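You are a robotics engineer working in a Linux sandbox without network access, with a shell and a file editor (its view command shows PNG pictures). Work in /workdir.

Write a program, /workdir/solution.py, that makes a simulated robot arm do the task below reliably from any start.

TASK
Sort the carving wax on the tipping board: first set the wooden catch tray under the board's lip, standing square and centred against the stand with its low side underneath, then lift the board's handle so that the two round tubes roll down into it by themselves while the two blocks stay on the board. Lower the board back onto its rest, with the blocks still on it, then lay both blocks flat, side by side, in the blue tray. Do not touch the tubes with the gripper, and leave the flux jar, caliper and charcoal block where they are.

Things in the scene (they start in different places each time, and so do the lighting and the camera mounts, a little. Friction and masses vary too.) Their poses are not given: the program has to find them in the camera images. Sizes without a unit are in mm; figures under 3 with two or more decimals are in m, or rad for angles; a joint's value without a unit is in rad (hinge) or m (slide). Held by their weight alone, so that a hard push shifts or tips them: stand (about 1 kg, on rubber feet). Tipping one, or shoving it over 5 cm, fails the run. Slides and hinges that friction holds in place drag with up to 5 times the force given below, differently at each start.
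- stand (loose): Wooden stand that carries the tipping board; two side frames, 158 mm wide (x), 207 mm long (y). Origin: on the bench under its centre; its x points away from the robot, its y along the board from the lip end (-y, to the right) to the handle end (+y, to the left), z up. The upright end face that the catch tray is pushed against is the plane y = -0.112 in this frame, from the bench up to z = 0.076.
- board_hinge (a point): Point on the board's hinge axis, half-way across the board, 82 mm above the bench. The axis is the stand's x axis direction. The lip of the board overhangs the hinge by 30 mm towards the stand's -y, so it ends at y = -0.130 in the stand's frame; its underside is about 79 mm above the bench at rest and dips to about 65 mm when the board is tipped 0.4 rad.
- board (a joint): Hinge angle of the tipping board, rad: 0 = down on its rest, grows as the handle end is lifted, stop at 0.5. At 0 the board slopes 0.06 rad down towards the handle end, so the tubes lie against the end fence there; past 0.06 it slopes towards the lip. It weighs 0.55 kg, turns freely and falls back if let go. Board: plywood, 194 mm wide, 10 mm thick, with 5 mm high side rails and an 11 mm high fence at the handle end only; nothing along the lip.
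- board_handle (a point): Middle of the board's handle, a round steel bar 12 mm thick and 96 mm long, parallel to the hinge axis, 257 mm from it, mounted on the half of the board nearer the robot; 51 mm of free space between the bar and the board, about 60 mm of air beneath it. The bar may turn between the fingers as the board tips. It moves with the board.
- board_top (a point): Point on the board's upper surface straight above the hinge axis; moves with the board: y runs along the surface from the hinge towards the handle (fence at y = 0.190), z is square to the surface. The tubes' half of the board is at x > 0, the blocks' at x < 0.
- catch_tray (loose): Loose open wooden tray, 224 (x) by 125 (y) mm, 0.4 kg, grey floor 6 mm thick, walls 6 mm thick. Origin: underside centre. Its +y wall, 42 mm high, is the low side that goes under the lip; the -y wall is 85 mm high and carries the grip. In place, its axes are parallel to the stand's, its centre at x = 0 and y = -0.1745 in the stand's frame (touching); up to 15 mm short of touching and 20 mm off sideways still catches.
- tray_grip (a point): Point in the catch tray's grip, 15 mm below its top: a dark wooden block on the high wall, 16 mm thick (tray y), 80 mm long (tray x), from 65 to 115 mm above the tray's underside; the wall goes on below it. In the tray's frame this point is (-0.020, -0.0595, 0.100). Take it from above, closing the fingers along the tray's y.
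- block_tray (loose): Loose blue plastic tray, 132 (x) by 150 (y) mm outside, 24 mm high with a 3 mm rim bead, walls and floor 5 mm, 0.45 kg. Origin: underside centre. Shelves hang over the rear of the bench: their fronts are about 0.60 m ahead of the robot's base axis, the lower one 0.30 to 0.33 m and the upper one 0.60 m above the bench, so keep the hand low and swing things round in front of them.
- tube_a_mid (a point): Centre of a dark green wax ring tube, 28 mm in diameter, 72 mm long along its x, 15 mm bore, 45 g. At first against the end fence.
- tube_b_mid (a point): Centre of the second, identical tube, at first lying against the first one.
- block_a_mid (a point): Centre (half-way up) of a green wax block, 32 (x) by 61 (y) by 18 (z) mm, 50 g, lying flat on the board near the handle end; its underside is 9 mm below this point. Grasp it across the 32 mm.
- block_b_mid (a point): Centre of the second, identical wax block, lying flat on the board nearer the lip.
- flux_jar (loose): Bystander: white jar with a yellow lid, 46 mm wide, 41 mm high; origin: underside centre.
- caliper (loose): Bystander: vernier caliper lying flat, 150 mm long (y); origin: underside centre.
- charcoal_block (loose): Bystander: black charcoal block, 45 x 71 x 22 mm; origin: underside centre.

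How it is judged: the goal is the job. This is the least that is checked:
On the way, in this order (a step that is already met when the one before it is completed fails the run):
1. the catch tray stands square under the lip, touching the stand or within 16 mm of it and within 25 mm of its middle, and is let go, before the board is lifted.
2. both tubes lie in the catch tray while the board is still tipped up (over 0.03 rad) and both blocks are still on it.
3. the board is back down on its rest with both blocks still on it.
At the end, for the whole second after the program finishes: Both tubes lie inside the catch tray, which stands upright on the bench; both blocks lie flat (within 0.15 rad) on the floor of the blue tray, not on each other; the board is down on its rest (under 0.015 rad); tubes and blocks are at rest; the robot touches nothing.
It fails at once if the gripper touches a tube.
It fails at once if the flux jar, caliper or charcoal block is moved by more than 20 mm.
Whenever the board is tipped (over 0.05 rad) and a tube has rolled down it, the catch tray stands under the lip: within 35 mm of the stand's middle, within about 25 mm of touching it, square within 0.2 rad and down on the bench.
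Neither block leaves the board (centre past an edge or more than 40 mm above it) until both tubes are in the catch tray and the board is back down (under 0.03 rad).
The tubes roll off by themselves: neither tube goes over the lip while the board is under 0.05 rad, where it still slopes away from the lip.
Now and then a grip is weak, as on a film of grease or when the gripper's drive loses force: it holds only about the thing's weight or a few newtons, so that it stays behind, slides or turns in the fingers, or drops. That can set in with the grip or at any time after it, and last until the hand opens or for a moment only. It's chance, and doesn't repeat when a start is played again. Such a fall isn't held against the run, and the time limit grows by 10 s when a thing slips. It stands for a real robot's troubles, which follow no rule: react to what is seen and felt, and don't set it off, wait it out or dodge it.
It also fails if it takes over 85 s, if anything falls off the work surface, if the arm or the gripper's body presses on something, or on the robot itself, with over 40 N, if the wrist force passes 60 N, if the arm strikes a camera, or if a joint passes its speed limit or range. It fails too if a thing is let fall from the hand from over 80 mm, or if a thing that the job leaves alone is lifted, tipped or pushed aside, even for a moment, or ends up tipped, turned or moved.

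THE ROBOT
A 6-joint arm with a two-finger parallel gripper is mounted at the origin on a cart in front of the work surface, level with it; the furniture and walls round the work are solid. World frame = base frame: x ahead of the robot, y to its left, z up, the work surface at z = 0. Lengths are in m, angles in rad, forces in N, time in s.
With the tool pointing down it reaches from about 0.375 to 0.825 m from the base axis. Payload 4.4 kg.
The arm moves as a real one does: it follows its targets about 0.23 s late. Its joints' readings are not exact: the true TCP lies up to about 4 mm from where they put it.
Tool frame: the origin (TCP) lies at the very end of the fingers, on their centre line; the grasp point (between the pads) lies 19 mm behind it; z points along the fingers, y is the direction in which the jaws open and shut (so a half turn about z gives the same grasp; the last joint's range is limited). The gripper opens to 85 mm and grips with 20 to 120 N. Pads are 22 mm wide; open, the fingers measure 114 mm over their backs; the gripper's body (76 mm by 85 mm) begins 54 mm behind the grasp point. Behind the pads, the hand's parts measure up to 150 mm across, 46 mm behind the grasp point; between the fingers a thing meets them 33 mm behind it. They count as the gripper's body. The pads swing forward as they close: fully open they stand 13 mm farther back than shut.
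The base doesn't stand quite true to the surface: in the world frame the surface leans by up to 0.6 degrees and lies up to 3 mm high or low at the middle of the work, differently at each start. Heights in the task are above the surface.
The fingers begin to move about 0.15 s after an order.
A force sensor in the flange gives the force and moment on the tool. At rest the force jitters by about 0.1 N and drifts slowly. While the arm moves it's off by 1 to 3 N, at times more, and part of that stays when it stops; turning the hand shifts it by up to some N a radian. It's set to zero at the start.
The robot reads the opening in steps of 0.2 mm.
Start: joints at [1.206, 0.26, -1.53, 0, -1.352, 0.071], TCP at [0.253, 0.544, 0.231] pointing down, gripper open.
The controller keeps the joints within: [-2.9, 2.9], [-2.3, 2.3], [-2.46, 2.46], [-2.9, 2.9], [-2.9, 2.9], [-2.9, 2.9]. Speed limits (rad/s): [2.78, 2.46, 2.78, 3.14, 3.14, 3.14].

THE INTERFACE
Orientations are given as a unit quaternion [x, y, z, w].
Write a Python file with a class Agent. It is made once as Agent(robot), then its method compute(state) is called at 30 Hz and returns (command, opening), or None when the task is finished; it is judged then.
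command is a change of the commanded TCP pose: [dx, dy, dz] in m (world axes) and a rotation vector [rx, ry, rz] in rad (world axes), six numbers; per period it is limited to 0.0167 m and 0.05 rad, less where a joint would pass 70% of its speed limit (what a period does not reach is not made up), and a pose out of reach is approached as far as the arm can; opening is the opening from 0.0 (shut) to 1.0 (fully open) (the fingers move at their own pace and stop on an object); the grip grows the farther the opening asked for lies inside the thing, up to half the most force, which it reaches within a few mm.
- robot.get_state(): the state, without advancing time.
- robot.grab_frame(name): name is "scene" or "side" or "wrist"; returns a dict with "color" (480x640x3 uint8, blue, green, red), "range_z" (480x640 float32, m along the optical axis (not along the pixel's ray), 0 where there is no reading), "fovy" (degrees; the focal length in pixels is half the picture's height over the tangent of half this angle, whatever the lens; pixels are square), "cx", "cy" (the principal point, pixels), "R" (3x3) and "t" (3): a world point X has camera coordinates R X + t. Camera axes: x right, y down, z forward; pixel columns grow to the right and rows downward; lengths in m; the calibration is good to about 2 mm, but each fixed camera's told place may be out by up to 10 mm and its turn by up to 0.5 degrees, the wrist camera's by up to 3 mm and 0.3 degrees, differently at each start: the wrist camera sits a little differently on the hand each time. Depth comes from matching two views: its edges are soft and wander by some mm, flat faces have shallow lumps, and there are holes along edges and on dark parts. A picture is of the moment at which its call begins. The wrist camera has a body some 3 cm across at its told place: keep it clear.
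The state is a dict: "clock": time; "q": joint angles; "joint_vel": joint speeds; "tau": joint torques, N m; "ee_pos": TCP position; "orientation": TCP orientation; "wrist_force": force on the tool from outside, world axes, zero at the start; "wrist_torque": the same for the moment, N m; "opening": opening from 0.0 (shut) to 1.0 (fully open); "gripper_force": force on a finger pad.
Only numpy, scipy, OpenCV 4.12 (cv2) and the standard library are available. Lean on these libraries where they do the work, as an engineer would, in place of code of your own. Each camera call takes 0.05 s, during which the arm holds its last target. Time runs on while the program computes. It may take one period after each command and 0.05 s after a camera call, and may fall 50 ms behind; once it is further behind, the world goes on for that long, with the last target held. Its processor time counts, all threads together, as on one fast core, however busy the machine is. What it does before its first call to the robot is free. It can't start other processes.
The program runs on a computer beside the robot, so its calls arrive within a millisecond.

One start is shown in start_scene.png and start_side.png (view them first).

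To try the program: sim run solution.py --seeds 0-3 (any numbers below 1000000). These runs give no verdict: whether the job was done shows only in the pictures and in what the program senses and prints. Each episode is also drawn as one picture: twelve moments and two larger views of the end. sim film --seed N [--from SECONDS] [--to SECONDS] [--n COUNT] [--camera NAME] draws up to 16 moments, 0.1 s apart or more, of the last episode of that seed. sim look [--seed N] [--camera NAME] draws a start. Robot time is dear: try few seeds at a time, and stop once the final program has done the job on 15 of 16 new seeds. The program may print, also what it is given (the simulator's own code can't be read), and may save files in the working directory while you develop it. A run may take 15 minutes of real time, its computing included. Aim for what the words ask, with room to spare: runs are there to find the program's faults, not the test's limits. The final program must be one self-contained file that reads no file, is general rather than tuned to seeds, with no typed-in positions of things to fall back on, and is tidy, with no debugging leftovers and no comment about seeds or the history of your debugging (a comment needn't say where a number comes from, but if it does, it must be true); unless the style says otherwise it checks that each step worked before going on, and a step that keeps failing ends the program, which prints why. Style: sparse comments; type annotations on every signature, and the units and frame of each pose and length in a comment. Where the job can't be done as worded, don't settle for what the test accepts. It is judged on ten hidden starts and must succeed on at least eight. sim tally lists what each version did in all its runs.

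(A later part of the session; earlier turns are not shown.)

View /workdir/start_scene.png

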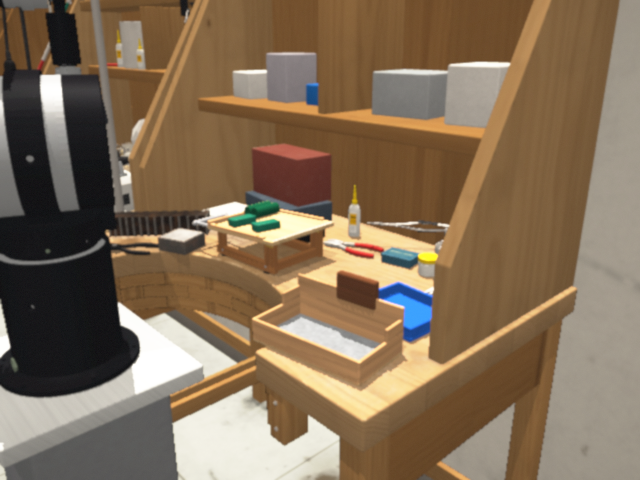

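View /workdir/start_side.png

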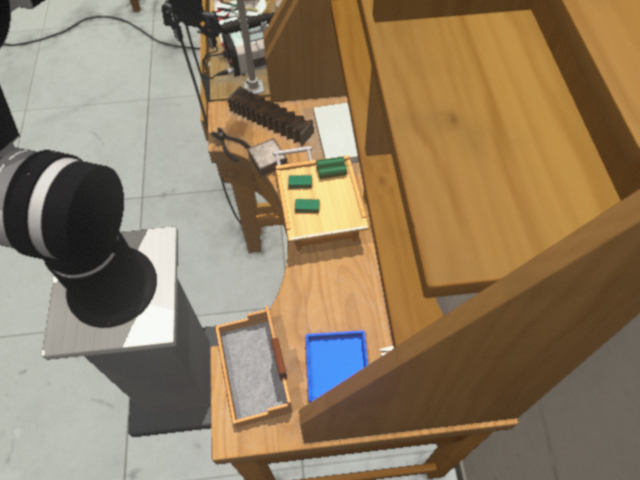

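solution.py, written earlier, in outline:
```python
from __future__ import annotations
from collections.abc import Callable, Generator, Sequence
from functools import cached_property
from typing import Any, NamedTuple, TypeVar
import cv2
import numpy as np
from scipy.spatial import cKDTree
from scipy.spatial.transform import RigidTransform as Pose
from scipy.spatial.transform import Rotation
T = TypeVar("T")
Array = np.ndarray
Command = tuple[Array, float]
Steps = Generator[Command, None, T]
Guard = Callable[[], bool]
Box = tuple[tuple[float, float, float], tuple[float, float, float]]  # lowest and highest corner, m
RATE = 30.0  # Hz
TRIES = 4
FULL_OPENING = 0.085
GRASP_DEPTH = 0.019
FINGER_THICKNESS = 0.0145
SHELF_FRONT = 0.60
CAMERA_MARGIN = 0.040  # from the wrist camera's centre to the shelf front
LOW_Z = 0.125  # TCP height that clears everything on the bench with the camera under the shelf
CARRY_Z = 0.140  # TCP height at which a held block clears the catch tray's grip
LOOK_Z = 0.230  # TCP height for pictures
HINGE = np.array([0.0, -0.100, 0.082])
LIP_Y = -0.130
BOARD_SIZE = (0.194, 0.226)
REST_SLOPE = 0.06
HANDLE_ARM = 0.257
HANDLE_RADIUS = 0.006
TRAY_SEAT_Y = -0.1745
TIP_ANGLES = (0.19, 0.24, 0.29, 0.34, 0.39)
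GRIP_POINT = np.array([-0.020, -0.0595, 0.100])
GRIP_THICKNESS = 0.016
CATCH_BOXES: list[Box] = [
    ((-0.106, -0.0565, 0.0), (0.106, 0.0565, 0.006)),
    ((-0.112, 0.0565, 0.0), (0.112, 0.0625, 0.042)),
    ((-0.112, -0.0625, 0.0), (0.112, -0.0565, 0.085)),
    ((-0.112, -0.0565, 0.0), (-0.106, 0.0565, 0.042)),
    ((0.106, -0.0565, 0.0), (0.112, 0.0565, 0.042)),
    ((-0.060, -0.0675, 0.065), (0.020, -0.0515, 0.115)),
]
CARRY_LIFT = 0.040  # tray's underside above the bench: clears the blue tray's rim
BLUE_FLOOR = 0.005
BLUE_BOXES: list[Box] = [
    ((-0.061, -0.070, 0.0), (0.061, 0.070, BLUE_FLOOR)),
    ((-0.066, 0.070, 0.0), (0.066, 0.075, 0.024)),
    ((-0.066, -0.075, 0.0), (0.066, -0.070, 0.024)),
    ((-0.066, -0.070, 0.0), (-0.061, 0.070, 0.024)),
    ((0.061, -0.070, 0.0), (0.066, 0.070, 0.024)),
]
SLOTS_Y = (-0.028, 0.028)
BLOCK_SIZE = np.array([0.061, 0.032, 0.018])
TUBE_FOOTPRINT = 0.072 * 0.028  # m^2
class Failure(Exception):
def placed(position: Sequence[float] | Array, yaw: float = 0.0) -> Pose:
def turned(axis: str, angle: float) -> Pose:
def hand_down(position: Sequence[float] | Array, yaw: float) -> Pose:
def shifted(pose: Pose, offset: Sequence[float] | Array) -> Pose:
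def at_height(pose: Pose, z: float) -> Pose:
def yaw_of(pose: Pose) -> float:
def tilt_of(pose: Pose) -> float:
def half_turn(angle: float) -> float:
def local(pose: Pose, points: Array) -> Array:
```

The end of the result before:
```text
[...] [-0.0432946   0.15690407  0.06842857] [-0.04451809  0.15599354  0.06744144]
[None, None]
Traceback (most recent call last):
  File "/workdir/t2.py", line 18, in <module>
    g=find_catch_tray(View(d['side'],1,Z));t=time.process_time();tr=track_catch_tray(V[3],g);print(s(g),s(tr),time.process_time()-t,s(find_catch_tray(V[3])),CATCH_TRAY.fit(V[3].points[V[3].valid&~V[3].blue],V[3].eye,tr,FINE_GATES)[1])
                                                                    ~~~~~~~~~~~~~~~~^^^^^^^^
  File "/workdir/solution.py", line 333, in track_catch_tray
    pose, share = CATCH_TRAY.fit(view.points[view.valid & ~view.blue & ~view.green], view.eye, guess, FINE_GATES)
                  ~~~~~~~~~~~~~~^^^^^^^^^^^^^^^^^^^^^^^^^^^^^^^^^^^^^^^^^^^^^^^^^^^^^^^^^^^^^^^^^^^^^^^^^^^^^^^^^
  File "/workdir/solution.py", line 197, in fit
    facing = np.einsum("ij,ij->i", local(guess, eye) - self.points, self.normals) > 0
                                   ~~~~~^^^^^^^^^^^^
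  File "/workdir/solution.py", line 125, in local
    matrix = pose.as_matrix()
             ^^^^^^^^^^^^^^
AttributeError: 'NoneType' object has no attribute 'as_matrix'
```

```bash
cd /workdir; cat > t3.py <<'E'
import pickle,glob,time,numpy as np
from solution import *
Z=np.zeros(3)
ims=[]
for f in sorted(glob.glob('d/p0*'))[:6]+sorted(glob.glob('d/p0*'))[8:9]:
  d=pickle.load(open(f,'rb'));row=[]
  for k,sl in (('side',np.s_[130:450,180:400]),('scene',np.s_[120:440,230:450])):
    v=View(d[k],1,Z)
    im=cv2.applyColorMap(np.clip((v.height+.01)/.14*255,0,255).astype(np.uint8),cv2.COLORMAP_TURBO);im[~v.valid]=0
    row.append(im[sl])
    band = v.valid & ~v.green & (v.height > 0.097) & (v.height < 0.145)& (v.points[..., 0] > 0.2) & (v.points[..., 0] < SHELF_FRONT)
    print(k,[(int(r.sum()),np.round(np.hstack(rectangle(v.points[r][:,:2])),3).tolist()) for r in regions(morph(band, cv2.MORPH_OPEN, 2), 30)])
  ims.append(np.vstack(row))
cv2.imwrite('a.png',np.hstack(ims))
d=pickle.load(open('d/p1_6715.pkl','rb'));v=View(d['w'][6],2,Z)
for b in find_blocks(v):
  o=local(b,v.points[v.valid]);o=o[(abs(o[:,0])<.014)&(abs(o[:,1])<.04)&(abs(o[:,1])>.02)&(o[:,2]>-.004)];print(len(o),np.round(o[::4]*1e3).tolist())
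E
python3 t3.py
```

View /workdir/a.png

```text
side [(862, [0.529, -0.045, 1.239, 0.179, -1.543]), (472, [0.464, -0.504, 0.287, 0.154, 1.036]), (441, [0.411, 0.039, 1.415, 0.065, -1.459]), (314, [0.436, 0.04, 1.415, 0.038, -1.513]), (208, [0.421, -0.451, 0.436, 0.025, -1.461])]
scene [(2174, [0.166, -0.586, 0.938, 0.108, 0.484]), (1240, [0.102, -0.086, 1.652, 0.207, 1.043]), (407, [0.107, -0.56, 0.882, 0.051, 0.78]), (280, [0.09, -0.032, 1.755, 0.057, 1.172])]
side [(840, [0.524, -0.024, 1.294, 0.182, -1.551]), (771, [0.433, 0.042, 1.425, 0.121, -1.468]), (562, [0.463, -0.508, 0.3, 0.143, 1.017]), (157, [0.428, -0.47, 0.407, 0.014, -1.521])]
scene [(2071, [0.152, -0.587, 0.962, 0.109, 0.467]), (1308, [0.193, -0.102, 1.731, 0.234, 1.168]), (435, [0.076, -0.559, 0.88, 0.06, 0.658])]
side [(777, [0.506, -0.056, 1.268, 0.182, 1.561]), (692, [0.439, 0.035, 1.447, 0.11, -1.452]), (506, [0.534, -0.539, 0.279, 0.171, -1.419]), (236, [0.423, -0.481, 0.428, 0.033, -1.425])]
scene [(2079, [0.163, -0.588, 0.941, 0.103, 0.483]), (1419, [0.102, -0.046, 1.725, 0.243, 1.041]), (425, [0.107, -0.578, 0.866, 0.052, 0.745])]
side [(835, [0.446, -0.026, 1.245, 0.18, 1.46]), (823, [0.441, 0.061, 1.427, 0.12, -1.452]), (538, [0.514, -0.407, 0.177, 0.006, 0.004]), (164, [0.424, -0.432, 0.454, 0.012, -1.408]), (50, [0.578, 0.191, 0.042, 0.017, -0.145])]
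scene [(2031, [0.155, -0.591, 0.958, 0.103, 0.472]), (1263, [0.276, 0.082, 2.136, 0.219, 1.162]), (432, [0.073, -0.535, 0.906, 0.067, 0.71]), (51, [0.072, -0.1, 1.64, 0.006, 1.166])]
side [(740, [0.435, -0.046, 1.249, 0.166, 1.433]), (689, [0.433, 0.036, 1.419, 0.12, -1.489]), (535, [0.457, -0.509, 0.306, 0.145, 0.974]), (191, [0.404, -0.452, 0.451, 0.017, -1.485])]
scene [(2090, [0.159, -0.591, 0.957, 0.107, 0.491]), (1380, [0.091, -0.058, 1.723, 0.248, 1.04]), (414, [0.099, -0.558, 0.909, 0.058, 0.802])]
side [(739, [0.485, -0.047, 1.262, 0.164, 1.515]), (502, [0.528, -0.537, 0.27, 0.166, -1.504]), (365, [0.419, 0.035, 1.426, 0.066, -1.55]), (344, [0.409, 0.04, 1.436, 0.046, -1.477]), (173, [0.429, -0.468, 0.421, 0.013, -1.481])]
scene [(2148, [0.17, -0.583, 0.93, 0.108, 0.486]), (1555, [0.213, -0.089, 1.724, 0.265, 1.208]), (495, [0.115, -0.578, 0.851, 0.064, 0.759])]
side [(767, [0.452, -0.042, 1.243, 0.17, 1.466]), (463, [0.534, -0.532, 0.248, 0.169, -1.403]), (356, [0.416, 0.041, 1.423, 0.054, -1.455]), (351, [0.421, 0.034, 1.407, 0.062, -1.542]), (173, [0.439, -0.46, 0.422, 0.01, -1.413])]
scene [(2106, [0.17, -0.594, 0.932, 0.103, 0.49]), (1490, [0.217, -0.089, 1.747, 0.257, 1.204]), (463, [0.104, -0.545, 0.893, 0.069, 0.696])]
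1886 [[-11.0, -23.0, 112.0], [-7.0, -20.0, 134.0], [-7.0, -22.0, 134.0], [-9.0, -26.0, 130.0], [-6.0, -23.0, 137.0], [-6.0, -22.0, 139.0], [-7.0, -24.0, 139.0], [-7.0, -24.0, 141.0], [-7.0, -24.0, 142.0], [-6.0, -23.0, 144.0], [-7.0, -23.0, 145.0], [-7.0, -23.0, 146.0], [-7.0, -23.0, 147.0], [-7.0, -22.0, 149.0], [-6.0, -22.0, 151.0], [-7.0, -23.0, 151.0], [-7.0, -22.0, 152.0], [-7.0, -26.0, 150.0], [-7.0, -24.0, 153.0], [-7.0, -24.0, 153.0], [-6.0, -21.0, 158.0], [-7.0, -27.0, 153.0], [-2.0, -20.0, 165.0], [-1.0, -23.0, 166.0], [-1.0, -21.0, 168.0], [-1.0, -23.0, 167.0], [-1.0, -21.0, 169.0], [-2.0, -25.0, 167.0], [-0.0, -21.0, 171.0], [-2.0, -25.0, 167.0], [-1.0, -22.0, 171.0], [-2.0, -25.0, 168.0], [-3.0, -24.0, 169.0], [-2.0, -25.0, 169.0], [-2.0, -21.0, 172.0], [-2.0, -25.0, 170.0], [0.0, -36.0, 168.0], [1.0, -40.0, 168.0], [-2.0, -22.0, 171.0], [-1.0, -24.0, 172.0], [0.0, -36.0, 169.0], [1.0, -37.0, 170.0], [3.0, -38.0, 171.0], [-1.0, -21.0, 174.0], [-2.0, -24.0, 172.0], [-8.0, -35.0, 160.0], [1.0, -35.0, 171.0], [2.0, -37.0, 172.0], [2.0, -39.0, 171.0], [-2.0, -20.0, 174.0], [-2.0, -23.0, 173.0], [-5.0, -30.0, 166.0], [-5.0, -33.0, 165.0], [-1.0, -34.0, 170.0], [0.0, -36.0, 171.0], [2.0, -36.0, 173.0], [3.0, -38.0, 173.0], [-2.0, -22.0, 174.0], [-2.0, -24.0, 174.0], [-5.0, -33.0, 166.0], [-5.0, -35.0, 166.0], [0.0, -34.0, 172.0], [1.0, -36.0, 172.0], [2.0, -36.0, 174.0], [3.0, -38.0, 174.0], [-4.0, -21.0, 174.0], [-2.0, -23.0, 174.0], [-6.0, -32.0, 167.0], [-5.0, -36.0, 167.0], [-0.0, -32.0, 173.0], [1.0, -34.0, 173.0], [1.0, -36.0, 173.0], [3.0, -37.0, 175.0], [4.0, -38.0, 175.0], [-3.0, -22.0, 175.0], [-5.0, -27.0, 170.0], [-5.0, -31.0, 169.0], [-4.0, -34.0, 169.0], [-1.0, -33.0, 172.0], [0.0, -35.0, 173.0], [1.0, -36.0, 175.0], [3.0, -36.0, 176.0], [3.0, -39.0, 175.0], [-2.0, -22.0, 177.0], [-6.0, -29.0, 170.0], [-6.0, -32.0, 169.0], [-5.0, -34.0, 168.0], [-2.0, -33.0, 172.0], [1.0, -33.0, 176.0], [1.0, -35.0, 175.0], [2.0, -38.0, 176.0], [-3.0, -21.0, 176.0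], [-4.0, -25.0, 174.0], [-6.0, -30.0, 170.0], [-5.0, -32.0, 170.0], [-4.0, -34.0, 170.0], [-1.0, -33.0, 175.0], [1.0, -33.0, 177.0], [1.0, -36.0, 176.0], [2.0, -38.0, 176.0], [-3.0, -20.0, 178.0], [-5.0, -25.0, 174.0], [-6.0, -29.0, 171.0], [-5.0, -31.0, 171.0], [-5.0, -34.0, 171.0], [-2.0, -33.0, 173.0], [-0.0, -33.0, 176.0], [1.0, -34.0, 177.0], [1.0, -37.0, 176.0], [2.0, -39.0, 176.0], [-3.0, -21.0, 178.0], [-6.0, -27.0, 172.0], [-6.0, -30.0, 171.0], [-5.0, -31.0, 172.0], [-4.0, -33.0, 172.0], [-2.0, -33.0, 175.0], [0.0, -33.0, 177.0], [1.0, -36.0, 177.0], [1.0, -38.0, 177.0], [2.0, -39.0, 177.0], [-6.0, -26.0, 173.0], [-6.0, -29.0, 173.0], [-5.0, -33.0, 172.0], [-3.0, -33.0, 174.0], [-1.0, -33.0, 176.0], [0.0, -34.0, 178.0], [1.0, -36.0, 178.0], [1.0, -39.0, 177.0], [-4.0, -21.0, 179.0], [-6.0, -26.0, 174.0], [-6.0, -28.0, 174.0], [-4.0, -33.0, 174.0], [-3.0, -33.0, 176.0], [-0.0, -33.0, 179.0], [0.0, -35.0, 178.0], [1.0, -39.0, 177.0], [3.0, -39.0, 179.0], [-7.0, -29.0, 173.0], [-6.0, -32.0, 173.0], [-5.0, -34.0, 174.0], [-3.0, -33.0, 176.0], [-0.0, -33.0, 179.0], [1.0, -38.0, 178.0], [2.0, -39.0, 179.0], [-7.0, -28.0, 175.0], [-6.0, -32.0, 174.0], [-5.0, -34.0, 174.0], [-3.0, -33.0, 177.0], [-1.0, -33.0, 179.0], [0.0, -35.0, 179.0], [1.0, -37.0, 180.0], [2.0, -40.0, 179.0], [-6.0, -28.0, 176.0], [-6.0, -31.0, 176.0], [-5.0, -33.0, 175.0], [-3.0, -33.0, 177.0], [-1.0, -33.0, 179.0], [0.0, -34.0, 180.0], [1.0, -36.0, 181.0], [2.0, -38.0, 181.0], [2.0, -40.0, 181.0], [-8.0, -26.0, 175.0], [-7.0, -27.0, 176.0], [-6.0, -29.0, 176.0], [-6.0, -31.0, 176.0], [-5.0, -33.0, 176.0], [-3.0, -34.0, 177.0], [-1.0, -33.0, 181.0], [0.0, -34.0, 181.0], [1.0, -36.0, 181.0], [1.0, -39.0, 180.0], [-8.0, -23.0, 177.0], [-9.0, -26.0, 175.0], [-8.0, -28.0, 176.0], [-7.0, -30.0, 176.0], [-6.0, -32.0, 176.0], [-5.0, -34.0, 176.0], [-2.0, -33.0, 180.0], [-0.0, -33.0, 182.0], [1.0, -34.0, 182.0], [1.0, -37.0, 182.0], [1.0, -40.0, 181.0], [-10.0, -26.0, 175.0], [-9.0, -28.0, 175.0], [-7.0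, -30.0, 176.0], [-7.0, -32.0, 175.0], [-6.0, -33.0, 177.0], [-5.0, -35.0, 177.0], [-1.0, -32.0, 182.0], [0.0, -33.0, 183.0], [1.0, -35.0, 183.0], [1.0, -37.0, 182.0], [2.0, -38.0, 183.0], [-11.0, -26.0, 175.0], [-9.0, -27.0, 176.0], [-9.0, -30.0, 176.0], [-8.0, -32.0, 175.0], [-7.0, -33.0, 177.0], [-6.0, -35.0, 177.0], [-3.0, -34.0, 180.0], [-1.0, -33.0, 183.0], [0.0, -34.0, 183.0], [1.0, -36.0, 183.0], [2.0, -39.0, 183.0], [-11.0, -27.0, 175.0], [-10.0, -28.0, 176.0], [-9.0, -30.0, 176.0], [-8.0, -31.0, 176.0], [-6.0, -32.0, 178.0], [-6.0, -35.0, 177.0], [-4.0, -34.0, 179.0], [-0.0, -32.0, 184.0], [0.0, -33.0, 184.0], [1.0, -35.0, 184.0], [1.0, -38.0, 183.0], [2.0, -39.0, 184.0], [-11.0, -27.0, 176.0], [-10.0, -29.0, 176.0], [-9.0, -30.0, 176.0], [-8.0, -32.0, 177.0], [-8.0, -34.0, 177.0], [-7.0, -36.0, 177.0], [-3.0, -34.0, 181.0], [-1.0, -33.0, 184.0], [-0.0, -34.0, 184.0], [1.0, -37.0, 184.0], [1.0, -39.0, 183.0], [-13.0, -26.0, 175.0], [-12.0, -28.0, 175.0], [-11.0, -30.0, 175.0], [-9.0, -31.0, 176.0], [-8.0, -32.0, 177.0], [-8.0, -35.0, 177.0], [-6.0, -36.0, 178.0], [-3.0, -34.0, 182.0], [-0.0, -33.0, 185.0], [0.0, -36.0, 184.0], [1.0, -37.0, 185.0], [1.0, -39.0, 185.0], [-13.0, -27.0, 175.0], [-13.0, -29.0, 174.0], [-11.0, -32.0, 175.0], [-10.0, -32.0, 177.0], [-8.0, -34.0, 177.0], [-8.0, -36.0, 177.0], [-3.0, -33.0, 183.0], [-1.0, -32.0, 186.0], [0.0, -35.0, 186.0], [1.0, -36.0, 186.0], [1.0, -38.0, 185.0], [-11.0, -21.0, 180.0], [-13.0, -30.0, 175.0], [-11.0, -31.0, 176.0], [-10.0, -32.0, 178.0], [-9.0, -34.0, 178.0], [-9.0, -36.0, 177.0], [-6.0, -36.0, 180.0], [-2.0, -34.0, 184.0], [0.0, -36.0, 186.0], [1.0, -37.0, 186.0], [2.0, -39.0, 187.0], [-13.0, -30.0, 176.0], [-11.0, -31.0, 177.0], [-11.0, -33.0, 177.0], [-10.0, -35.0, 177.0], [-9.0, -36.0, 178.0], [-7.0, -36.0, 179.0], [1.0, -34.0, 187.0], [1.0, -37.0, 186.0], [2.0, -38.0, 187.0], [-14.0, -28.0, 176.0], [-14.0, -31.0, 175.0], [-12.0, -33.0, 176.0], [-11.0, -35.0, 176.0], [-10.0, -35.0, 177.0], [-9.0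, -38.0, 177.0], [-5.0, -34.0, 183.0], [1.0, -34.0, 188.0], [1.0, -36.0, 187.0], [1.0, -39.0, 187.0], [-14.0, 23.0, 193.0], [-13.0, -31.0, 177.0], [-13.0, -33.0, 177.0], [-12.0, -35.0, 176.0], [-10.0, -36.0, 177.0], [-9.0, -37.0, 179.0], [-7.0, -37.0, 180.0], [0.0, -33.0, 188.0], [1.0, -35.0, 188.0], [1.0, -37.0, 188.0], [1.0, -39.0, 188.0], [-14.0, 22.0, 193.0], [-14.0, -34.0, 176.0], [-13.0, -35.0, 176.0], [-11.0, -36.0, 177.0], [-10.0, -38.0, 178.0], [-9.0, -38.0, 179.0], [-0.0, -32.0, 189.0], [0.0, -33.0, 189.0], [1.0, -35.0, 189.0], [0.0, -38.0, 187.0], [1.0, -39.0, 188.0], [-14.0, 23.0, 194.0], [-14.0, 20.0, 194.0], [-13.0, -34.0, 177.0], [-13.0, -36.0, 177.0], [-11.0, -37.0, 178.0], [-10.0, -39.0, 178.0], [-6.0, -35.0, 183.0], [0.0, -32.0, 190.0], [1.0, -34.0, 190.0], [0.0, -37.0, 188.0], [1.0, -38.0, 189.0], [-13.0, 23.0, 195.0], [-14.0, 20.0, 194.0], [-12.0, -36.0, 178.0], [-11.0, -37.0, 179.0], [-11.0, -40.0, 178.0], [-1.0, -33.0, 189.0], [-0.0, -34.0, 190.0], [1.0, -35.0, 190.0], [1.0, -37.0, 190.0], [2.0, -39.0, 190.0], [-14.0, 20.0, 195.0], [-13.0, -37.0, 178.0], [-12.0, -39.0, 178.0], [-2.0, -33.0, 189.0], [-0.0, -33.0, 190.0], [0.0, -36.0, 190.0], [0.0, -38.0, 189.0], [2.0, -39.0, 191.0], [-14.0, 22.0, 196.0], [-13.0, -37.0, 178.0], [-13.0, -39.0, 178.0], [-5.0, -35.0, 186.0], [-1.0, -33.0, 190.0], [0.0, -33.0, 191.0], [0.0, -35.0, 191.0], [1.0, -37.0, 191.0], [1.0, -39.0, 190.0], [-14.0, 23.0, 197.0], [-14.0, -38.0, 177.0], [-13.0, -40.0, 178.0], [-3.0, -33.0, 189.0], [-0.0, -32.0, 191.0], [-0.0, -35.0, 191.0], [1.0, -34.0, 192.0], [1.0, -37.0, 191.0], [1.0, -40.0, 191.0], [-3.0, -34.0, 189.0], [0.0, -31.0, 193.0], [0.0, -33.0, 192.0], [0.0, -35.0, 192.0], [1.0, -39.0, 192.0], [-14.0, 21.0, 197.0], [-8.0, -37.0, 185.0], [-3.0, -33.0, 190.0], [-1.0, -33.0, 192.0], [-0.0, -34.0, 192.0], [1.0, -37.0, 193.0], [-14.0, 20.0, 197.0], [-2.0, -32.0, 192.0], [0.0, -32.0, 194.0], [0.0, -34.0, 193.0], [1.0, -36.0, 193.0], [-14.0, 21.0, 198.0], [-2.0, -33.0, 192.0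], [-0.0, -33.0, 194.0], [0.0, -34.0, 194.0], [1.0, -36.0, 193.0], [-14.0, 23.0, 199.0], [-9.0, -39.0, 185.0], [-3.0, -33.0, 192.0], [-1.0, -32.0, 194.0], [0.0, -33.0, 194.0], [0.0, -35.0, 194.0], [0.0, -38.0, 193.0], [-6.0, -35.0, 189.0], [-3.0, -33.0, 193.0], [-1.0, -33.0, 193.0], [-0.0, -34.0, 194.0], [0.0, -35.0, 194.0], [1.0, -36.0, 195.0], [-14.0, 22.0, 200.0], [-4.0, -33.0, 192.0], [-2.0, -33.0, 194.0], [-0.0, -33.0, 195.0], [-1.0, -36.0, 194.0], [0.0, -37.0, 194.0], [1.0, -38.0, 195.0], [-14.0, 22.0, 200.0], [-13.0, 20.0, 200.0], [-4.0, -33.0, 192.0], [-1.0, -32.0, 195.0], [0.0, -32.0, 196.0], [-1.0, -36.0, 194.0], [0.0, -36.0, 195.0], [1.0, -37.0, 195.0], [-11.0, 39.0, 208.0], [-4.0, -32.0, 193.0], [-3.0, -33.0, 194.0], [-1.0, -32.0, 196.0], [-0.0, -33.0, 196.0], [1.0, -35.0, 196.0], [-9.0, 40.0, 210.0], [-14.0, 23.0, 201.0], [-13.0, 20.0, 201.0], [-4.0, -33.0, 193.0], [-2.0, -32.0, 195.0], [-0.0, -32.0, 197.0], [-0.0, -34.0, 196.0], [1.0, -36.0, 197.0], [-10.0, 40.0, 210.0], [-9.0, 39.0, 210.0], [-7.0, -35.0, 191.0], [-3.0, -33.0, 194.0], [-1.0, -32.0, 196.0], [-1.0, -34.0, 196.0], [-0.0, -35.0, 196.0], [0.0, -37.0, 196.0], [-11.0, 40.0, 210.0], [-10.0, 38.0, 210.0], [-6.0, -34.0, 192.0], [-4.0, -33.0, 194.0], [-1.0, -33.0, 197.0], [0.0, -33.0, 198.0], [1.0, -36.0, 197.0], [-9.0, 39.0, 211.0], [-10.0, 38.0, 210.0], [-7.0, -34.0, 192.0], [-5.0, -33.0, 194.0], [-2.0, -33.0, 197.0], [0.0, -32.0, 198.0], [1.0, -34.0, 198.0], [0.0, -37.0, 197.0], [-10.0, 39.0, 211.0], [-10.0, 37.0, 211.0], [-8.0, -34.0, 192.0], [-6.0, -34.0, 194.0], [-2.0, -32.0, 197.0], [-0.0, -32.0, 199.0], [-0.0, -34.0, 198.0], [0.0, -36.0, 198.0], [-10.0, 39.0, 212.0], [-9.0, 37.0, 212.0], [-14.0, 23.0, 204.0], [-14.0, 20.0, 203.0], [-6.0, -33.0, 194.0], [-5.0, -34.0, 195.0], [-2.0, -32.0, 198.0], [0.0, -31.0, 200.0], [0.0, -34.0, 199.0], [-10.0, 40.0, 212.0], [-9.0, 38.0, 212.0], [-10.0, 37.0, 211.0], [-13.0, 21.0, 204.0], [-7.0, -34.0, 194.0], [-5.0, -33.0, 196.0], [-3.0, -33.0, 197.0], [-0.0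, -31.0, 200.0], [-1.0, -34.0, 199.0], [1.0, -34.0, 200.0], [-10.0, 39.0, 212.0], [-10.0, 38.0, 212.0], [-10.0, 36.0, 211.0], [-13.0, 21.0, 205.0], [-8.0, -35.0, 193.0], [-5.0, -32.0, 196.0], [-4.0, -34.0, 196.0], [-2.0, -33.0, 198.0], [-1.0, -33.0, 199.0], [-1.0, -35.0, 199.0]]
2120 [[-12.0, 20.0, 167.0], [-6.0, 28.0, 177.0], [-6.0, 25.0, 177.0], [-5.0, 27.0, 180.0], [-6.0, 26.0, 178.0], [-6.0, 23.0, 178.0], [-4.0, 27.0, 181.0], [-5.0, 26.0, 180.0], [-6.0, 24.0, 179.0], [-8.0, 33.0, 178.0], [-4.0, 26.0, 182.0], [-5.0, 24.0, 180.0], [-6.0, 23.0, 179.0], [-6.0, 31.0, 181.0], [-4.0, 27.0, 183.0], [-5.0, 24.0, 181.0], [-6.0, 23.0, 180.0], [-13.0, 25.0, 172.0], [-11.0, 20.0, 174.0], [-5.0, 29.0, 183.0], [-4.0, 26.0, 183.0], [-5.0, 25.0, 183.0], [-6.0, 24.0, 181.0], [-6.0, 21.0, 181.0], [-11.0, 25.0, 175.0], [-10.0, 21.0, 176.0], [-6.0, 32.0, 182.0], [-5.0, 29.0, 183.0], [-4.0, 25.0, 184.0], [-6.0, 25.0, 182.0], [-6.0, 22.0, 183.0], [-6.0, 20.0, 182.0], [-11.0, 23.0, 176.0], [-11.0, 20.0, 176.0], [-5.0, 29.0, 184.0], [-5.0, 26.0, 184.0], [-6.0, 25.0, 183.0], [-5.0, 22.0, 184.0], [-6.0, 20.0, 183.0], [-10.0, 22.0, 178.0], [-5.0, 30.0, 185.0], [-5.0, 26.0, 185.0], [-5.0, 24.0, 185.0], [-5.0, 22.0, 185.0], [-7.0, 20.0, 183.0], [-10.0, 21.0, 178.0], [-6.0, 31.0, 185.0], [-6.0, 26.0, 184.0], [-6.0, 23.0, 185.0], [-6.0, 20.0, 184.0], [-9.0, 21.0, 181.0], [-6.0, 31.0, 185.0], [-7.0, 27.0, 185.0], [-5.0, 23.0, 186.0], [-7.0, 21.0, 184.0], [-10.0, 21.0, 181.0], [-5.0, 30.0, 187.0], [-5.0, 28.0, 187.0], [-6.0, 25.0, 186.0], [-6.0, 23.0, 186.0], [-5.0, 20.0, 187.0], [-10.0, 21.0, 181.0], [-6.0, 31.0, 187.0], [-6.0, 28.0, 187.0], [-6.0, 25.0, 186.0], [-6.0, 23.0, 187.0], [-6.0, 20.0, 187.0], [-10.0, 21.0, 181.0], [-6.0, 29.0, 188.0], [-6.0, 25.0, 187.0], [-6.0, 23.0, 187.0], [-7.0, 20.0, 187.0], [-6.0, 31.0, 188.0], [-6.0, 28.0, 189.0], [-6.0, 24.0, 189.0], [-6.0, 22.0, 189.0], [-9.0, 20.0, 184.0], [-6.0, 30.0, 189.0], [-7.0, 28.0, 188.0], [-6.0, 25.0, 189.0], [-7.0, 22.0, 188.0], [-7.0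, 32.0, 188.0], [-6.0, 28.0, 190.0], [-6.0, 26.0, 189.0], [-6.0, 23.0, 189.0], [-6.0, 21.0, 189.0], [-12.0, 38.0, 184.0], [-6.0, 29.0, 190.0], [-6.0, 26.0, 191.0], [-6.0, 25.0, 190.0], [-6.0, 21.0, 190.0], [-6.0, 31.0, 191.0], [-6.0, 28.0, 191.0], [-6.0, 27.0, 191.0], [-6.0, 24.0, 191.0], [-6.0, 22.0, 190.0], [-6.0, 30.0, 191.0], [-6.0, 25.0, 192.0], [-6.0, 23.0, 192.0], [-6.0, 21.0, 192.0], [-6.0, 30.0, 192.0], [-6.0, 25.0, 192.0], [-6.0, 22.0, 192.0], [-6.0, 21.0, 192.0], [-7.0, 31.0, 192.0], [-6.0, 28.0, 193.0], [-6.0, 23.0, 193.0], [-6.0, 21.0, 193.0], [-12.0, 21.0, 187.0], [-9.0, -31.0, 187.0], [-8.0, -33.0, 188.0], [-8.0, 32.0, 192.0], [-6.0, 27.0, 193.0], [-6.0, 23.0, 193.0], [-6.0, 21.0, 193.0], [-13.0, 20.0, 186.0], [-10.0, -29.0, 187.0], [-9.0, -31.0, 188.0], [-8.0, -33.0, 189.0], [-8.0, -35.0, 189.0], [-6.0, 27.0, 194.0], [-6.0, 24.0, 194.0], [-7.0, 22.0, 193.0], [-13.0, 21.0, 186.0], [-9.0, -28.0, 188.0], [-10.0, -30.0, 188.0], [-9.0, -32.0, 188.0], [-9.0, -34.0, 188.0], [-9.0, -36.0, 188.0], [-10.0, -38.0, 187.0], [-6.0, 29.0, 195.0], [-7.0, 27.0, 194.0], [-6.0, 24.0, 195.0], [-7.0, 23.0, 194.0], [-6.0, 20.0, 194.0], [-9.0, -28.0, 189.0], [-10.0, -30.0, 188.0], [-9.0, -32.0, 189.0], [-9.0, -35.0, 189.0], [-9.0, -36.0, 189.0], [-9.0, -38.0, 189.0], [-6.0, 29.0, 195.0], [-7.0, 28.0, 195.0], [-6.0, 25.0, 195.0], [-6.0, 23.0, 195.0], [-5.0, 21.0, 196.0], [-1.0, -21.0, 198.0], [-9.0, -30.0, 190.0], [-8.0, -32.0, 190.0], [-10.0, -35.0, 189.0], [-9.0, -38.0, 189.0], [-9.0, -40.0, 189.0], [-6.0, 28.0, 196.0], [-6.0, 27.0, 195.0], [-6.0, 24.0, 196.0], [-6.0, 23.0, 195.0], [-6.0, 21.0, 195.0], [-2.0, -21.0, 198.0], [-9.0, -29.0, 191.0], [-8.0, -31.0, 191.0], [-8.0, -34.0, 191.0], [-8.0, -36.0, 191.0], [-8.0, -38.0, 191.0], [-8.0, 31.0, 195.0], [-6.0, 26.0, 196.0], [-6.0, 23.0, 197.0], [-6.0, 22.0, 197.0], [-1.0, -20.0, 199.0], [-2.0, -21.0, 198.0], [-9.0, -27.0, 191.0], [-9.0, -29.0, 191.0], [-8.0, -32.0, 192.0], [-8.0, -33.0, 191.0], [-8.0, -35.0, 191.0], [-8.0,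 -37.0, 191.0], [-9.0, 32.0, 195.0], [-7.0, 28.0, 197.0], [-7.0, 25.0, 196.0], [-5.0, 22.0, 198.0], [-7.0, 21.0, 196.0], [-3.0, -21.0, 198.0], [-8.0, -26.0, 192.0], [-9.0, -28.0, 192.0], [-8.0, -31.0, 192.0], [-9.0, -32.0, 191.0], [-8.0, -34.0, 192.0], [-8.0, -36.0, 193.0], [-8.0, -38.0, 192.0], [-6.0, 29.0, 197.0], [-6.0, 26.0, 198.0], [-7.0, 26.0, 196.0], [-6.0, 23.0, 197.0], [-7.0, 22.0, 197.0], [-2.0, -21.0, 200.0], [-7.0, -21.0, 194.0], [-8.0, -27.0, 194.0], [-7.0, -29.0, 194.0], [-9.0, -31.0, 193.0], [-7.0, -33.0, 194.0], [-8.0, -35.0, 193.0], [-8.0, -37.0, 193.0], [-8.0, -39.0, 193.0], [-6.0, 29.0, 198.0], [-6.0, 26.0, 198.0], [-6.0, 25.0, 198.0], [-6.0, 23.0, 198.0], [-6.0, 21.0, 198.0], [-2.0, -20.0, 200.0], [-3.0, -22.0, 199.0], [-6.0, -22.0, 196.0], [-8.0, -25.0, 194.0], [-9.0, -26.0, 193.0], [-8.0, -29.0, 194.0], [-8.0, -32.0, 193.0], [-8.0, -34.0, 194.0], [-8.0, -36.0, 194.0], [-8.0, -37.0, 193.0], [-9.0, -39.0, 193.0], [-7.0, 29.0, 198.0], [-5.0, 26.0, 199.0], [-6.0, 25.0, 199.0], [-7.0, 24.0, 198.0], [-6.0, 20.0, 199.0], [-1.0, -21.0, 201.0], [-2.0, -23.0, 200.0], [-9.0, -23.0, 194.0], [-8.0, -25.0, 194.0], [-9.0, -26.0, 193.0], [-9.0, -28.0, 194.0], [-8.0, -31.0, 194.0], [-8.0, -33.0, 194.0], [-9.0, -35.0, 193.0], [-8.0, -37.0, 194.0], [-9.0, -39.0, 193.0], [-6.0, 28.0, 199.0], [-5.0, 26.0, 200.0], [-5.0, 24.0, 200.0], [-6.0, 23.0, 199.0], [-7.0, 22.0, 198.0], [-2.0, -20.0, 201.0], [-2.0, -22.0, 201.0], [-2.0, -23.0, 201.0], [-8.0, -23.0, 195.0], [-8.0, -25.0, 195.0], [-8.0, -28.0, 195.0], [-7.0, -32.0, 195.0], [-8.0, -33.0, 195.0], [-8.0, -36.0, 195.0], [-8.0, -38.0, 195.0], [-6.0, 28.0, 200.0], [-6.0, 27.0, 200.0], [-6.0, 24.0, 200.0], [-6.0, 22.0, 200.0], [-6.0, 21.0, 199.0], [-3.0, -21.0, 200.0], [-2.0, -23.0, 201.0], [-8.0, -24.0, 196.0], [-7.0, -28.0, 197.0], [-8.0, -30.0, 196.0], [-9.0, -32.0, 194.0], [-9.0, -34.0, 194.0], [-9.0, -37.0, 195.0], [-8.0, -40.0, 195.0], [-6.0, 27.0, 201.0], [-6.0, 25.0, 201.0], [-6.0, 23.0, 200.0], [-6.0, 21.0, 200.0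], [-2.0, -20.0, 202.0], [-2.0, -22.0, 202.0], [-2.0, -23.0, 201.0], [-9.0, -27.0, 195.0], [-8.0, -29.0, 196.0], [-7.0, -31.0, 196.0], [-8.0, -33.0, 196.0], [-8.0, -35.0, 195.0], [-9.0, -37.0, 195.0], [-8.0, -39.0, 195.0], [-6.0, 28.0, 201.0], [-6.0, 26.0, 201.0], [-6.0, 24.0, 201.0], [-6.0, 22.0, 201.0], [-7.0, 21.0, 200.0], [-2.0, -21.0, 202.0], [-3.0, -23.0, 202.0], [-3.0, -24.0, 202.0], [-7.0, -25.0, 198.0], [-8.0, -26.0, 197.0], [-8.0, -29.0, 196.0], [-8.0, -31.0, 197.0], [-8.0, -33.0, 197.0], [-8.0, -35.0, 197.0], [-8.0, -36.0, 196.0], [-8.0, -38.0, 196.0], [-6.0, 28.0, 201.0], [-6.0, 27.0, 201.0], [-7.0, 25.0, 201.0], [-7.0, 23.0, 201.0], [-6.0, 21.0, 201.0], [-3.0, -21.0, 202.0], [-3.0, -23.0, 202.0], [-4.0, -26.0, 201.0], [-9.0, -26.0, 196.0], [-8.0, -30.0, 197.0], [-9.0, -31.0, 196.0], [-8.0, -33.0, 197.0], [-8.0, -35.0, 196.0], [-8.0, -37.0, 197.0], [-8.0, -39.0, 196.0], [-6.0, 28.0, 202.0], [-6.0, 26.0, 202.0], [-7.0, 25.0, 201.0], [-6.0, 23.0, 201.0], [-6.0, 21.0, 201.0], [-2.0, -22.0, 204.0], [-2.0, -25.0, 204.0], [-4.0, -26.0, 201.0], [-9.0, -29.0, 197.0], [-8.0, -31.0, 198.0], [-8.0, -33.0, 197.0], [-9.0, -35.0, 197.0], [-8.0, -37.0, 197.0], [-9.0, -39.0, 196.0], [-6.0, 27.0, 203.0], [-7.0, 26.0, 202.0], [-6.0, 24.0, 202.0], [-6.0, 22.0, 202.0], [-7.0, 20.0, 201.0], [-2.0, -21.0, 204.0], [-2.0, -24.0, 204.0], [-2.0, -25.0, 204.0], [-2.0, -27.0, 203.0], [-8.0, -29.0, 198.0], [-8.0, -31.0, 198.0], [-8.0, -34.0, 197.0], [-9.0, -36.0, 197.0], [-8.0, -37.0, 198.0], [-9.0, -39.0, 197.0], [-7.0, 29.0, 202.0], [-6.0, 26.0, 203.0], [-5.0, 23.0, 203.0], [-6.0, 21.0, 203.0], [-7.0, 21.0, 202.0], [-3.0, -21.0, 203.0], [-2.0, -23.0, 204.0], [-3.0, -25.0, 204.0], [-1.0, -27.0, 205.0], [0.0, -29.0, 206.0], [-8.0, -30.0, 199.0], [-8.0, -32.0, 199.0], [-8.0, -34.0, 199.0], [-8.0, -36.0, 198.0], [-9.0, -37.0, 197.0], [-8.0, -39.0, 198.0], [-6.0, 27.0, 203.0], [-6.0, 24.0, 204.0], [-6.0, 22.0, 203.0], [-6.0, 21.0, 203.0], [-2.0, -22.0, 204.0], [-2.0, -23.0, 205.0], [-1.0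, -25.0, 206.0], [-1.0, -28.0, 205.0], [1.0, -30.0, 207.0], [-8.0, -30.0, 199.0], [-7.0, -32.0, 200.0], [-8.0, -33.0, 199.0], [-8.0, -35.0, 199.0], [-9.0, -37.0, 198.0], [-8.0, -39.0, 198.0], [-6.0, 28.0, 204.0], [-7.0, 27.0, 203.0], [-6.0, 23.0, 204.0], [-6.0, 22.0, 204.0], [-3.0, -21.0, 204.0], [-2.0, -23.0, 205.0], [-2.0, -25.0, 205.0], [0.0, -27.0, 207.0], [-0.0, -29.0, 207.0], [-7.0, -29.0, 200.0], [-8.0, -31.0, 199.0], [-7.0, -33.0, 200.0], [-8.0, -35.0, 200.0], [-8.0, -37.0, 199.0], [-8.0, -38.0, 199.0], [-6.0, 27.0, 205.0], [-6.0, 26.0, 204.0], [-6.0, 24.0, 204.0], [-6.0, 22.0, 204.0], [-2.0, -22.0, 206.0], [-1.0, -24.0, 206.0], [-2.0, -25.0, 206.0], [-0.0, -28.0, 207.0], [0.0, -30.0, 207.0], [-9.0, -29.0, 200.0], [-8.0, -33.0, 200.0], [-8.0, -35.0, 200.0], [-8.0, -37.0, 200.0], [-9.0, -38.0, 199.0], [-7.0, 27.0, 204.0], [-6.0, 24.0, 205.0], [-6.0, 22.0, 205.0], [-6.0, 21.0, 204.0], [-2.0, -21.0, 206.0], [-3.0, -22.0, 205.0], [-2.0, -24.0, 206.0], [-1.0, -26.0, 207.0], [0.0, -28.0, 208.0], [1.0, -30.0, 208.0], [-1.0, -31.0, 207.0], [-9.0, -31.0, 200.0], [-8.0, -34.0, 201.0], [-8.0, -36.0, 200.0], [-8.0, -38.0, 200.0], [-8.0, -39.0, 200.0], [-6.0, 24.0, 205.0], [-6.0, 23.0, 205.0], [-7.0, 21.0, 204.0], [-1.0, -21.0, 208.0], [-2.0, -22.0, 206.0], [-1.0, -24.0, 207.0], [0.0, -26.0, 208.0], [-0.0, -28.0, 208.0], [0.0, -29.0, 208.0], [1.0, -31.0, 208.0], [-8.0, -30.0, 201.0], [-7.0, -33.0, 201.0], [-8.0, -34.0, 201.0], [-8.0, -36.0, 201.0], [-9.0, -38.0, 200.0], [-8.0, -39.0, 200.0], [-7.0, 25.0, 205.0], [-7.0, 23.0, 205.0], [-6.0, 20.0, 206.0], [-2.0, -21.0, 207.0], [-3.0, -22.0, 206.0], [-0.0, -25.0, 208.0], [1.0, -27.0, 209.0], [1.0, -28.0, 209.0], [-1.0, -29.0, 207.0], [0.0, -31.0, 209.0], [-8.0, -31.0, 201.0], [-9.0, -33.0, 201.0], [-8.0, -35.0, 201.0], [-9.0, -36.0, 201.0], [-8.0, -38.0, 201.0], [-8.0, -40.0, 201.0], [-6.0, 24.0, 206.0], [-7.0, 23.0, 205.0], [-6.0, 20.0, 206.0], [-2.0, -21.0, 207.0], [-2.0, -23.0, 208.0], [-0.0, -25.0, 209.0], [-0.0, -27.0,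 209.0], [-0.0, -29.0, 209.0], [-1.0, -30.0, 208.0], [0.0, -32.0, 209.0], [-8.0, -32.0, 202.0], [-8.0, -33.0, 201.0], [-9.0, -35.0, 201.0], [-9.0, -38.0, 201.0], [-8.0, -39.0, 202.0], [-6.0, 24.0, 207.0], [-7.0, 24.0, 206.0], [-7.0, 22.0, 206.0], [-3.0, -20.0, 207.0], [-2.0, -22.0, 208.0], [-0.0, -25.0, 209.0], [0.0, -28.0, 210.0], [-1.0, -29.0, 208.0], [0.0, -31.0, 209.0], [0.0, -32.0, 209.0], [-9.0, -32.0, 201.0], [-8.0, -34.0, 202.0], [-9.0, -36.0, 201.0], [-8.0, -38.0, 202.0], [-9.0, -39.0, 201.0], [-6.0, 23.0, 208.0], [-6.0, 22.0, 207.0], [-6.0, 21.0, 207.0], [-1.0, -22.0, 209.0], [-0.0, -26.0, 210.0], [-0.0, -28.0, 210.0], [-0.0, -31.0, 209.0], [-0.0, -32.0, 209.0], [-8.0, -32.0, 203.0], [-8.0, -34.0, 203.0], [-9.0, -36.0, 202.0], [-8.0, -38.0, 203.0], [-9.0, -39.0, 202.0], [-6.0, 24.0, 207.0], [-7.0, 23.0, 207.0], [-7.0, 21.0, 207.0], [-2.0, -21.0, 209.0], [1.0, -26.0, 211.0], [0.0, -28.0, 210.0], [-1.0, -29.0, 210.0], [0.0, -32.0, 210.0], [1.0, -33.0, 210.0], [-8.0, -33.0, 203.0], [-8.0, -35.0, 203.0], [-8.0, -37.0, 203.0], [-9.0, -39.0, 202.0], [-5.0, 23.0, 209.0], [-6.0, 22.0, 208.0], [-2.0, -20.0, 209.0], [-1.0, -22.0, 210.0], [-0.0, -25.0, 210.0], [-0.0, -26.0, 210.0], [-0.0, -28.0, 210.0], [0.0, -29.0, 211.0], [0.0, -31.0, 210.0], [1.0, -33.0, 211.0], [-7.0, -33.0, 204.0], [-8.0, -34.0, 204.0], [-8.0, -36.0, 203.0], [-9.0, -39.0, 203.0], [-6.0, 24.0, 208.0], [-6.0, 22.0, 208.0], [-7.0, 21.0, 207.0], [-1.0, -22.0, 211.0], [-0.0, -23.0, 211.0], [0.0, -26.0, 211.0], [1.0, -27.0, 212.0], [1.0, -29.0, 211.0], [0.0, -30.0, 211.0], [1.0, -31.0, 211.0], [0.0, -33.0, 211.0], [-3.0, -34.0, 208.0], [-8.0, -34.0, 204.0], [-9.0, -36.0, 203.0], [-8.0, -39.0, 204.0]]
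```

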